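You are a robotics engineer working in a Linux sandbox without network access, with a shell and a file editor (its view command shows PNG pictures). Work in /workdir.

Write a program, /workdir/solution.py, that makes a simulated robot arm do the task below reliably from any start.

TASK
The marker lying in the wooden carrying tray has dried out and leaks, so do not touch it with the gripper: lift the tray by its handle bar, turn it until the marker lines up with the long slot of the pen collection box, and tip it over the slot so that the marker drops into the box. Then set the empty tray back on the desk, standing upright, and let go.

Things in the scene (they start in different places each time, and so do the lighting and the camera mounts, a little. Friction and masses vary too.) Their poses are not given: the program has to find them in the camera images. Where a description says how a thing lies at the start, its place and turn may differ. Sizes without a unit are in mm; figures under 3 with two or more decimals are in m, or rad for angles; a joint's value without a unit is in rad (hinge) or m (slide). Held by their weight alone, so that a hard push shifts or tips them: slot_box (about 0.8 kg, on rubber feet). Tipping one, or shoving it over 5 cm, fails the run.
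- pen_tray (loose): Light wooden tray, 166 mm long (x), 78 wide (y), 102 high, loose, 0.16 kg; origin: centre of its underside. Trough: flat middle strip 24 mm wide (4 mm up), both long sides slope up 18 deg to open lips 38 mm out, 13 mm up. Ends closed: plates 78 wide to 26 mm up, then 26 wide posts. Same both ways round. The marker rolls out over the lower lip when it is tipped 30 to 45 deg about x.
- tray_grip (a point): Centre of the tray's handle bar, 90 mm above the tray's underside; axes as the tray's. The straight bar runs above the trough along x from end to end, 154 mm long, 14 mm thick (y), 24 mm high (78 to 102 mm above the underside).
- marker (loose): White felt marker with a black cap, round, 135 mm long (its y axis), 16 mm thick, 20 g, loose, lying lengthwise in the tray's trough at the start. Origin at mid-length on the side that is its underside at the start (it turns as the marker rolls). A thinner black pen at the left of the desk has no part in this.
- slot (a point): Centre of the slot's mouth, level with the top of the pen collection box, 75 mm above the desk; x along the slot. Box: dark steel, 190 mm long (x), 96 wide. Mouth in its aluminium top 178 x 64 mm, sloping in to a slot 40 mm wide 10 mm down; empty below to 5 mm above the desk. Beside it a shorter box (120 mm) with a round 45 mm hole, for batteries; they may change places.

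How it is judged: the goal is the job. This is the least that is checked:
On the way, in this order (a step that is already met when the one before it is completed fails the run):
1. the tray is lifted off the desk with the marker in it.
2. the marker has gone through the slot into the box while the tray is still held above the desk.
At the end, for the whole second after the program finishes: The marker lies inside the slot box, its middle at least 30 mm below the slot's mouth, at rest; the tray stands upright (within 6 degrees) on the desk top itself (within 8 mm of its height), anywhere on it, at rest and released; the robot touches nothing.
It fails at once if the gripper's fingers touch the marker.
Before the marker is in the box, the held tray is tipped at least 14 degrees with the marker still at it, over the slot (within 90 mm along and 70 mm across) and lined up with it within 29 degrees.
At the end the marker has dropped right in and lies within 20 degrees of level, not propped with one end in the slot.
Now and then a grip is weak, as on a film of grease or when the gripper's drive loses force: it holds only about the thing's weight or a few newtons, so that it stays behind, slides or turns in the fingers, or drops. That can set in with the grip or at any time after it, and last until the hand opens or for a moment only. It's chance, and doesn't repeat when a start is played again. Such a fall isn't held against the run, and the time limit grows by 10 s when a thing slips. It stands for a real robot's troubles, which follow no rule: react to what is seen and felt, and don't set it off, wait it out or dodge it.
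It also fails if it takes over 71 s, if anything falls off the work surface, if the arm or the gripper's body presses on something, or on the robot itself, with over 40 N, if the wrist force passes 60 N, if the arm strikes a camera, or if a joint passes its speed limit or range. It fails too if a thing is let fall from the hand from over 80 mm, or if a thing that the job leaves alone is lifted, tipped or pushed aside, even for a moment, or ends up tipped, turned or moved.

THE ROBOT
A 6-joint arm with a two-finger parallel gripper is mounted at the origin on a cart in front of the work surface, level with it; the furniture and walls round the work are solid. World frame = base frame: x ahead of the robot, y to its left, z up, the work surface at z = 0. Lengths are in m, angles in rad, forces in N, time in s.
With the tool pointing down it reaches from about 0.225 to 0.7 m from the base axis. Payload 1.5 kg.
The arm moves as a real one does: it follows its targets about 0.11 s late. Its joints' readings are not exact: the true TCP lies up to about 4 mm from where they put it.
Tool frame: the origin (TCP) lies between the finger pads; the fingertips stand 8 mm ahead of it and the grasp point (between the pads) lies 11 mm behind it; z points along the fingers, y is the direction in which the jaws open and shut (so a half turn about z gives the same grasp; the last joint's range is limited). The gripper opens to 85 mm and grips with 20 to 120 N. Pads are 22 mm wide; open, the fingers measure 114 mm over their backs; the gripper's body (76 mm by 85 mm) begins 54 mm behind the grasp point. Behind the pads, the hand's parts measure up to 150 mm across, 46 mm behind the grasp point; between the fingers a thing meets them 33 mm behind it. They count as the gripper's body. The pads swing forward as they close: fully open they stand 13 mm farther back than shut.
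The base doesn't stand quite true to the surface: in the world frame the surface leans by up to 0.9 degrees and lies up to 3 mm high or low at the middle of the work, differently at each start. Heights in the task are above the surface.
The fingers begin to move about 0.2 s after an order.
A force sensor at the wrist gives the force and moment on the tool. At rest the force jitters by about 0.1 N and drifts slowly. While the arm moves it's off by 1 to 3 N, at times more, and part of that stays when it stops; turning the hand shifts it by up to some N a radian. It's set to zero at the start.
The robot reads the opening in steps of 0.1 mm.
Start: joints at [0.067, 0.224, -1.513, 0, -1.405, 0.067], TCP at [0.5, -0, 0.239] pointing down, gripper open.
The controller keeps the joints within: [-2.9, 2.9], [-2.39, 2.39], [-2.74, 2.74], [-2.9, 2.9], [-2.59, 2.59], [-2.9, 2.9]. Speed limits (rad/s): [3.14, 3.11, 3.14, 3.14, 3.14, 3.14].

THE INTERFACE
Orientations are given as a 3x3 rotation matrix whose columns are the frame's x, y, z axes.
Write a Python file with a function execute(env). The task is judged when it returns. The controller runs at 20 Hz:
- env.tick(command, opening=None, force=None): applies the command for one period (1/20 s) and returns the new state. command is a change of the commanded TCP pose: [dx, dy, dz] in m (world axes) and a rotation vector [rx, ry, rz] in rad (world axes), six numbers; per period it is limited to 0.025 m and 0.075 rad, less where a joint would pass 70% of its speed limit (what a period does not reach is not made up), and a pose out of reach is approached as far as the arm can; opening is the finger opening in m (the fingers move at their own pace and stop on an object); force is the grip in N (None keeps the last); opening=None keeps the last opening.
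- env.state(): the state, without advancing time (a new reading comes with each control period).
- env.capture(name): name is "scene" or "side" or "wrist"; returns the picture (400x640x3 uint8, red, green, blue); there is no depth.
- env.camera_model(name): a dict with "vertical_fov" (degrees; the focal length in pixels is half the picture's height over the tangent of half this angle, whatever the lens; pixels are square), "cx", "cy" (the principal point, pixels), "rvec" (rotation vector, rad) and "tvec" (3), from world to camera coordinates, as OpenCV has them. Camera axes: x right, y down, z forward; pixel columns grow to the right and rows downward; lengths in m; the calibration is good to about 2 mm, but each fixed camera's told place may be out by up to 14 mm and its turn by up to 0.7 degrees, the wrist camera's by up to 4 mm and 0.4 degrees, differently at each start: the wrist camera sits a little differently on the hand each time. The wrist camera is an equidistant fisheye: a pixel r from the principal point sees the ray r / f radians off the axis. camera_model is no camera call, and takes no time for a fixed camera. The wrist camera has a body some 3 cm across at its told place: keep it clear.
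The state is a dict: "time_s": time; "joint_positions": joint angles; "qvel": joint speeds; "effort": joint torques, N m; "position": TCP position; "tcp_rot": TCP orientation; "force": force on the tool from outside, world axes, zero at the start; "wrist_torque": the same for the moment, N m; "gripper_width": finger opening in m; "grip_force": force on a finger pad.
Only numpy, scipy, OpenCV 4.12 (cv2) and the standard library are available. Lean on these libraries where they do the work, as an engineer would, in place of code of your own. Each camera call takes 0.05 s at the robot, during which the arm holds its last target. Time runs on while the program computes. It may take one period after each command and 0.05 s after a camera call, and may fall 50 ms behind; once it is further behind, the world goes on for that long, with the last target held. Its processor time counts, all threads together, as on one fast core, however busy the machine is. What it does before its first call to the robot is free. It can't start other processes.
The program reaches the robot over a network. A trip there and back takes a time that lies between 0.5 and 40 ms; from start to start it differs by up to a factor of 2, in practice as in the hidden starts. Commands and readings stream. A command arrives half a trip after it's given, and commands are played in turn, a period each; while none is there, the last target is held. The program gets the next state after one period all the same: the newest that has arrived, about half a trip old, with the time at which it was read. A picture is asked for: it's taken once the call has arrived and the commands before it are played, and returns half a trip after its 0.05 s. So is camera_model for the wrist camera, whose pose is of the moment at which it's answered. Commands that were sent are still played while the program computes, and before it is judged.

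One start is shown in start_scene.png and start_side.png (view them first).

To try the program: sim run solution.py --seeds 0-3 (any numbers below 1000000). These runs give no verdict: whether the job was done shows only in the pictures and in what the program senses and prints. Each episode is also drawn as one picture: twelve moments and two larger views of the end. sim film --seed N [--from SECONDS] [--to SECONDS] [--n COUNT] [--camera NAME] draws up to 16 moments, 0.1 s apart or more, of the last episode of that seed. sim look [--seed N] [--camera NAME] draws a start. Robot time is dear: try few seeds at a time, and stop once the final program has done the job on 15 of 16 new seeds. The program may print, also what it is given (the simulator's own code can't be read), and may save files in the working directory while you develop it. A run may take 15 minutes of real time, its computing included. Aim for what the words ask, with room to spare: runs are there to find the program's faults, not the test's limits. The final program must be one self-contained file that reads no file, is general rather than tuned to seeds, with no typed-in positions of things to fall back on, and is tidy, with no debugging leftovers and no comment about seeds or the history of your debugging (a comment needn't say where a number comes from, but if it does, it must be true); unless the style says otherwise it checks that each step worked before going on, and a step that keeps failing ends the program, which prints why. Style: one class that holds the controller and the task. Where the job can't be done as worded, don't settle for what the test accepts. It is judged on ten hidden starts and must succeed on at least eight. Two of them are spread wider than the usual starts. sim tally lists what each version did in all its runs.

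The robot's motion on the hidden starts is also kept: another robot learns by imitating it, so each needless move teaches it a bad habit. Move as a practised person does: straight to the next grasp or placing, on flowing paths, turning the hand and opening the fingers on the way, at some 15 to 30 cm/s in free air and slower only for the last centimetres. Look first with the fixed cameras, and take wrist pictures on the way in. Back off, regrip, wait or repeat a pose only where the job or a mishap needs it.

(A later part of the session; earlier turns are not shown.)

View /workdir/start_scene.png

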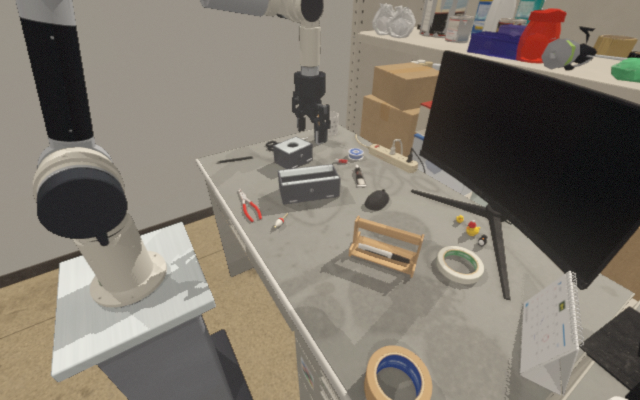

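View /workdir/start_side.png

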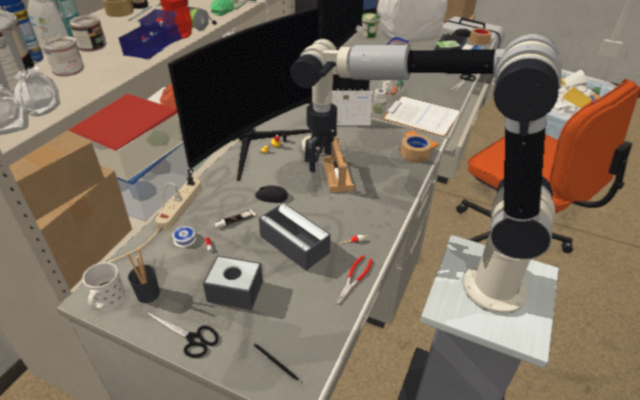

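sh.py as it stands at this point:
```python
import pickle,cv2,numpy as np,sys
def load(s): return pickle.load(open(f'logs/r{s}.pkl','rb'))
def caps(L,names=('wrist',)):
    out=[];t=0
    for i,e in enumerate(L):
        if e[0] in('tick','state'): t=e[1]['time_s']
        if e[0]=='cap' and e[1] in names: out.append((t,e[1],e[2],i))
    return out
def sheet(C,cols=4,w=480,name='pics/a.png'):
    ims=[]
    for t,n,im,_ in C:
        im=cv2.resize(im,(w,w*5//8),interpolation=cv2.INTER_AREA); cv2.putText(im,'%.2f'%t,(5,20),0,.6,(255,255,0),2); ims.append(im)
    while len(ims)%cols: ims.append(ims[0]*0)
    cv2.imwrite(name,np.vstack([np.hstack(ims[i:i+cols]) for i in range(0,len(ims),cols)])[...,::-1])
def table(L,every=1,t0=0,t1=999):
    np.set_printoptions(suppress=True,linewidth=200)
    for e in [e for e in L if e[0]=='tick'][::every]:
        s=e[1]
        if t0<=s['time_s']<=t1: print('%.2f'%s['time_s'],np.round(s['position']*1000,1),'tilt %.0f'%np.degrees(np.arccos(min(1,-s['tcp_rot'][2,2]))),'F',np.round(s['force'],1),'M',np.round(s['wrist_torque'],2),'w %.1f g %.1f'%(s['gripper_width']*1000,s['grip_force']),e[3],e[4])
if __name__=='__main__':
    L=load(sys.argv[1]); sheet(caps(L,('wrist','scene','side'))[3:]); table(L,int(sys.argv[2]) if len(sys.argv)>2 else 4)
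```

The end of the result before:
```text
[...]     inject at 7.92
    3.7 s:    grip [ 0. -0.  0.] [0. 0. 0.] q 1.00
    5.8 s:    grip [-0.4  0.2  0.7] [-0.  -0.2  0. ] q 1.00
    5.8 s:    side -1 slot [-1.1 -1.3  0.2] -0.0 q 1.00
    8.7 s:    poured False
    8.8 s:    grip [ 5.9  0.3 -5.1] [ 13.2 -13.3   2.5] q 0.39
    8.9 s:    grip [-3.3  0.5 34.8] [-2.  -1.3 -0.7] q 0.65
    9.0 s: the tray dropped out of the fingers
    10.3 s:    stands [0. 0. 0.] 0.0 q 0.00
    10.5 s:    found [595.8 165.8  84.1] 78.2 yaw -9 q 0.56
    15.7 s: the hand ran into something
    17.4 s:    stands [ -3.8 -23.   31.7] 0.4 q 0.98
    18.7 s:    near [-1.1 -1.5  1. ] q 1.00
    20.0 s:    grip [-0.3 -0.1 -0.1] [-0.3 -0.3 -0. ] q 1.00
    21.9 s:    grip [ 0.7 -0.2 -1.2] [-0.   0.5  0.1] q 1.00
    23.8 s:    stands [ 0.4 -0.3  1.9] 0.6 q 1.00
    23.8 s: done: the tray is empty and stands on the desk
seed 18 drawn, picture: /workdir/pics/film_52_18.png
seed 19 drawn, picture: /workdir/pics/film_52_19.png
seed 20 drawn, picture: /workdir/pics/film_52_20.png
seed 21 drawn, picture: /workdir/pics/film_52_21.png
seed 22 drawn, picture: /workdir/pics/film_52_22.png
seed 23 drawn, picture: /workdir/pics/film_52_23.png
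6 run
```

View /workdir/pics/film_52_19.png

```bash
cd /workdir; python3 -c "
from sh import *
C=[]
for s in(20,21,22,23):
  c=caps(load(s),('wrist','scene','side'))
  for i,x in enumerate(c):
    if x[1]=='side' and i>2:C+=c[i-1:i+2]
sheet(C,3,560)
table(load(22),2,11.5,13.2);table(load(23),2,14.5,16)
"
```

View /workdir/pics/a.png

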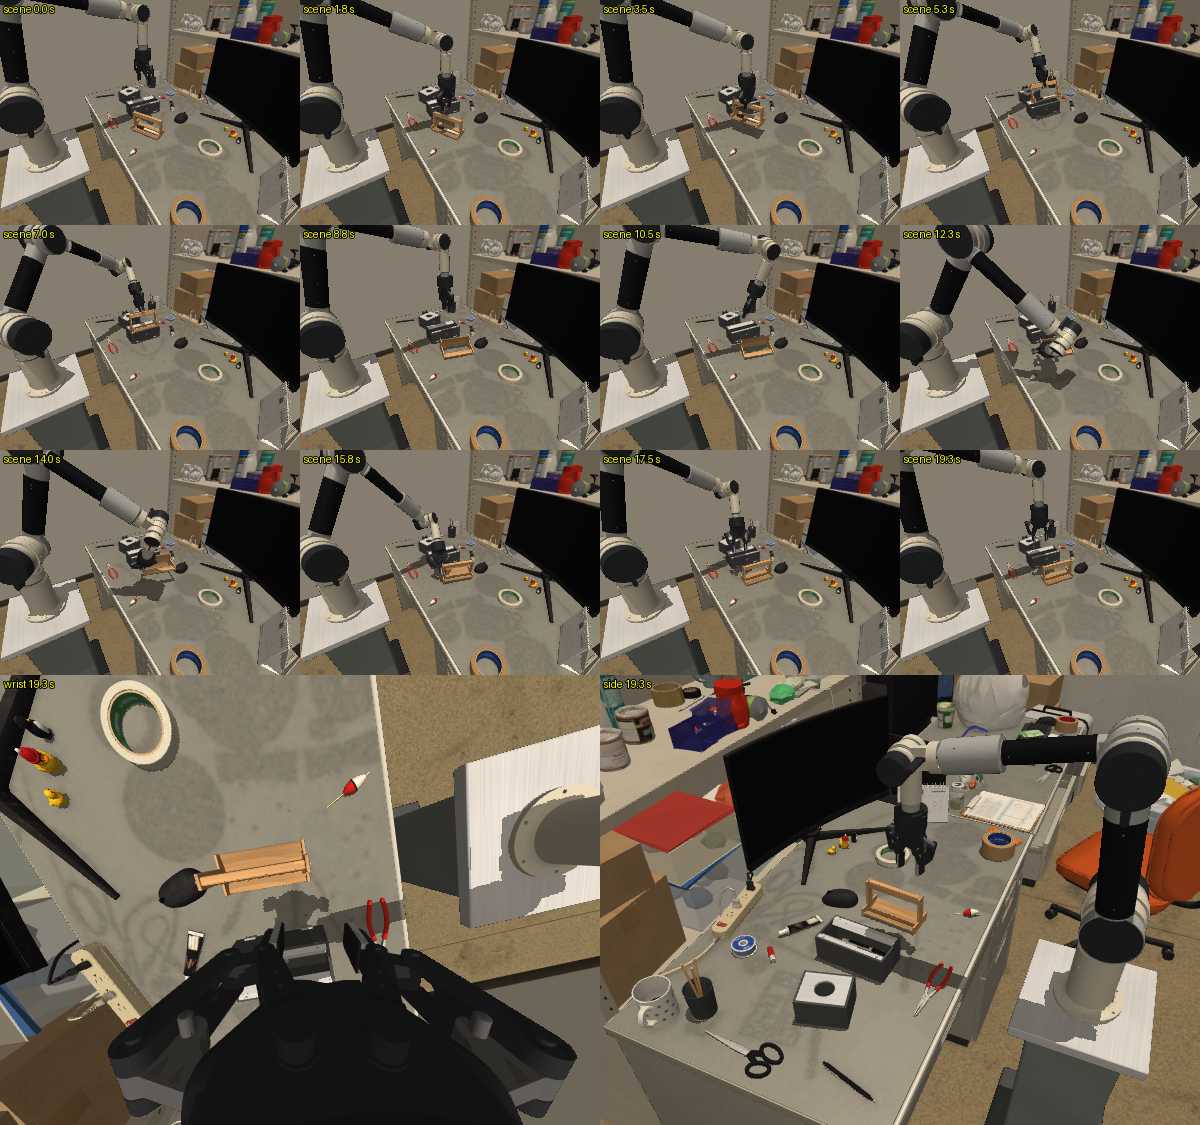

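```text
11.59 [471.5  51.1 190.8] tilt 43 F [ 0.5  0.4 -0.8] M [ 0.3 -0.3 -0. ] w 50.0 g 0.0 0.05 None
11.69 [464.6  50.6 183.4] tilt 47 F [ 1.  -0.5  1.5] M [ 0.36 -0.3   0.  ] w 50.0 g 0.0 0.05 None
11.79 [458.8  50.6 172. ] tilt 50 F [1.7 0.  0.5] M [ 0.42 -0.26 -0.02] w 50.0 g 0.0 0.05 None
11.89 [454.9  50.5 158. ] tilt 52 F [ 0.8 -0.8  2. ] M [ 0.45 -0.23 -0.01] w 50.0 g 0.0 0.05 None
11.99 [452.8  50.5 141. ] tilt 54 F [-0.2  0.   0.4] M [ 0.47 -0.22 -0.01] w 50.0 g 0.0 0.05 None
12.09 [452.3  50.3 121.9] tilt 54 F [ 0.1  0.2 -0. ] M [ 0.49 -0.24 -0.01] w 50.0 g 0.0 0.05 None
12.19 [451.8  48.9 102.3] tilt 54 F [0.4 0.2 0.9] M [ 0.48 -0.25  0.01] w 50.0 g 0.0 0.05 None
12.29 [449.4  46.4  84.7] tilt 54 F [ 1.1 -0.5 -0.1] M [ 0.49 -0.24  0.  ] w 50.0 g 0.0 0.05 None
12.39 [446.5  41.6  71.4] tilt 54 F [ 0.2 -0.4 -0.5] M [ 0.5  -0.24 -0.  ] w 50.0 g 0.0 0.05 None
12.49 [443.3  36.4  61.1] tilt 55 F [-1.2 -0.4  1.1] M [ 0.49 -0.24  0.  ] w 50.0 g 0.0 0.05 None
12.59 [440.2  30.6  52.4] tilt 55 F [0.1 0.1 0.6] M [ 0.49 -0.25 -0.01] w 50.0 g 0.0 0.05 None
12.69 [436.8  24.3  44.5] tilt 55 F [-0.7  0.1  0.7] M [ 0.35 -0.21 -0.03] w 50.0 g 0.0 0.05 None
12.79 [433.4  16.7  40.1] tilt 55 F [ 0.  -1.5 31.2] M [-1.71  0.75 -0.05] w 50.0 g 0.0 0.05 None
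12.89 [431.2  10.2  37.4] tilt 56 F [-4.4 -6.1  2.9] M [-0.06  0.03 -0.12] w 50.0 g 0.0 None None
14.53 [506.2 115.4 128.1] tilt 10 F [-0.7 -2.  -2.3] M [-0.18  0.18 -0.03] w 4.4 g 62.3 None None
14.62 [506.7 114.  132.9] tilt 5 F [-1.2 -0.5 -1.2] M [-0.05  0.15 -0.03] w 4.4 g 62.2 None None
14.72 [506.8 113.8 134. ] tilt 1 F [-0.1  4.8  3.2] M [1.39 0.03 0.05] w 4.4 g 62.8 None None
14.82 [507.1 113.5 134.6] tilt 6 F [-0.   3.9  3.8] M [1.16 0.02 0.04] w 4.4 g 62.9 None None
14.93 [506.9 111.6 134.5] tilt 12 F [-0.5  2.8  3.3] M [ 0.84 -0.04  0.07] w 4.4 g 62.9 None None
15.03 [506.5 109.8 134. ] tilt 17 F [-1.1 -1.  -1.4] M [ 0.48 -0.01  0.11] w 4.4 g 62.4 None None
15.12 [505.5 107.2 133.1] tilt 23 F [-0.8 -0.9 -0.7] M [ 0.41  0.08 -0.03] w 4.4 g 62.3 None None
15.22 [505.4 105.9 131.8] tilt 29 F [-1.  -0.4 -0.9] M [ 0.51  0.04 -0.02] w 4.4 g 62.3 None None
15.32 [505.3 105.2 129.4] tilt 33 F [ 0.3 -0.4 -1.6] M [ 0.59  0.04 -0.02] w 4.4 g 62.3 None None
15.43 [505.1 104.3 127.3] tilt 36 F [-1.5 -0.3 -0.3] M [ 0.61  0.04 -0.02] w 4.4 g 62.3 None None
15.53 [505.3 103.7 123.5] tilt 39 F [-0.2  0.1 -0. ] M [ 0.62  0.03 -0.02] w 4.4 g 62.3 None None
15.62 [505.4 102.2 119.1] tilt 40 F [-7.9  2.3 30.1] M [-2.84  1.15 -0.8 ] w 4.4 g 65.8 None None
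15.72 [506.  101.1 118.8] tilt 41 F [-6.2  3.4 31.7] M [-2.78  1.09 -0.68] w 4.4 g 66.0 None None
15.82 [506.4 101.4 119.6] tilt 41 F [-0.4 -1.1  3.8] M [-0.1   0.    0.05] w 4.4 g 62.9 0.05 None
15.93 [506.3 101.5 119.6] tilt 41 F [ 0.  -1.4  3.7] M [-0.1  -0.13  0.11] w 4.4 g 62.8 0.05 None
```

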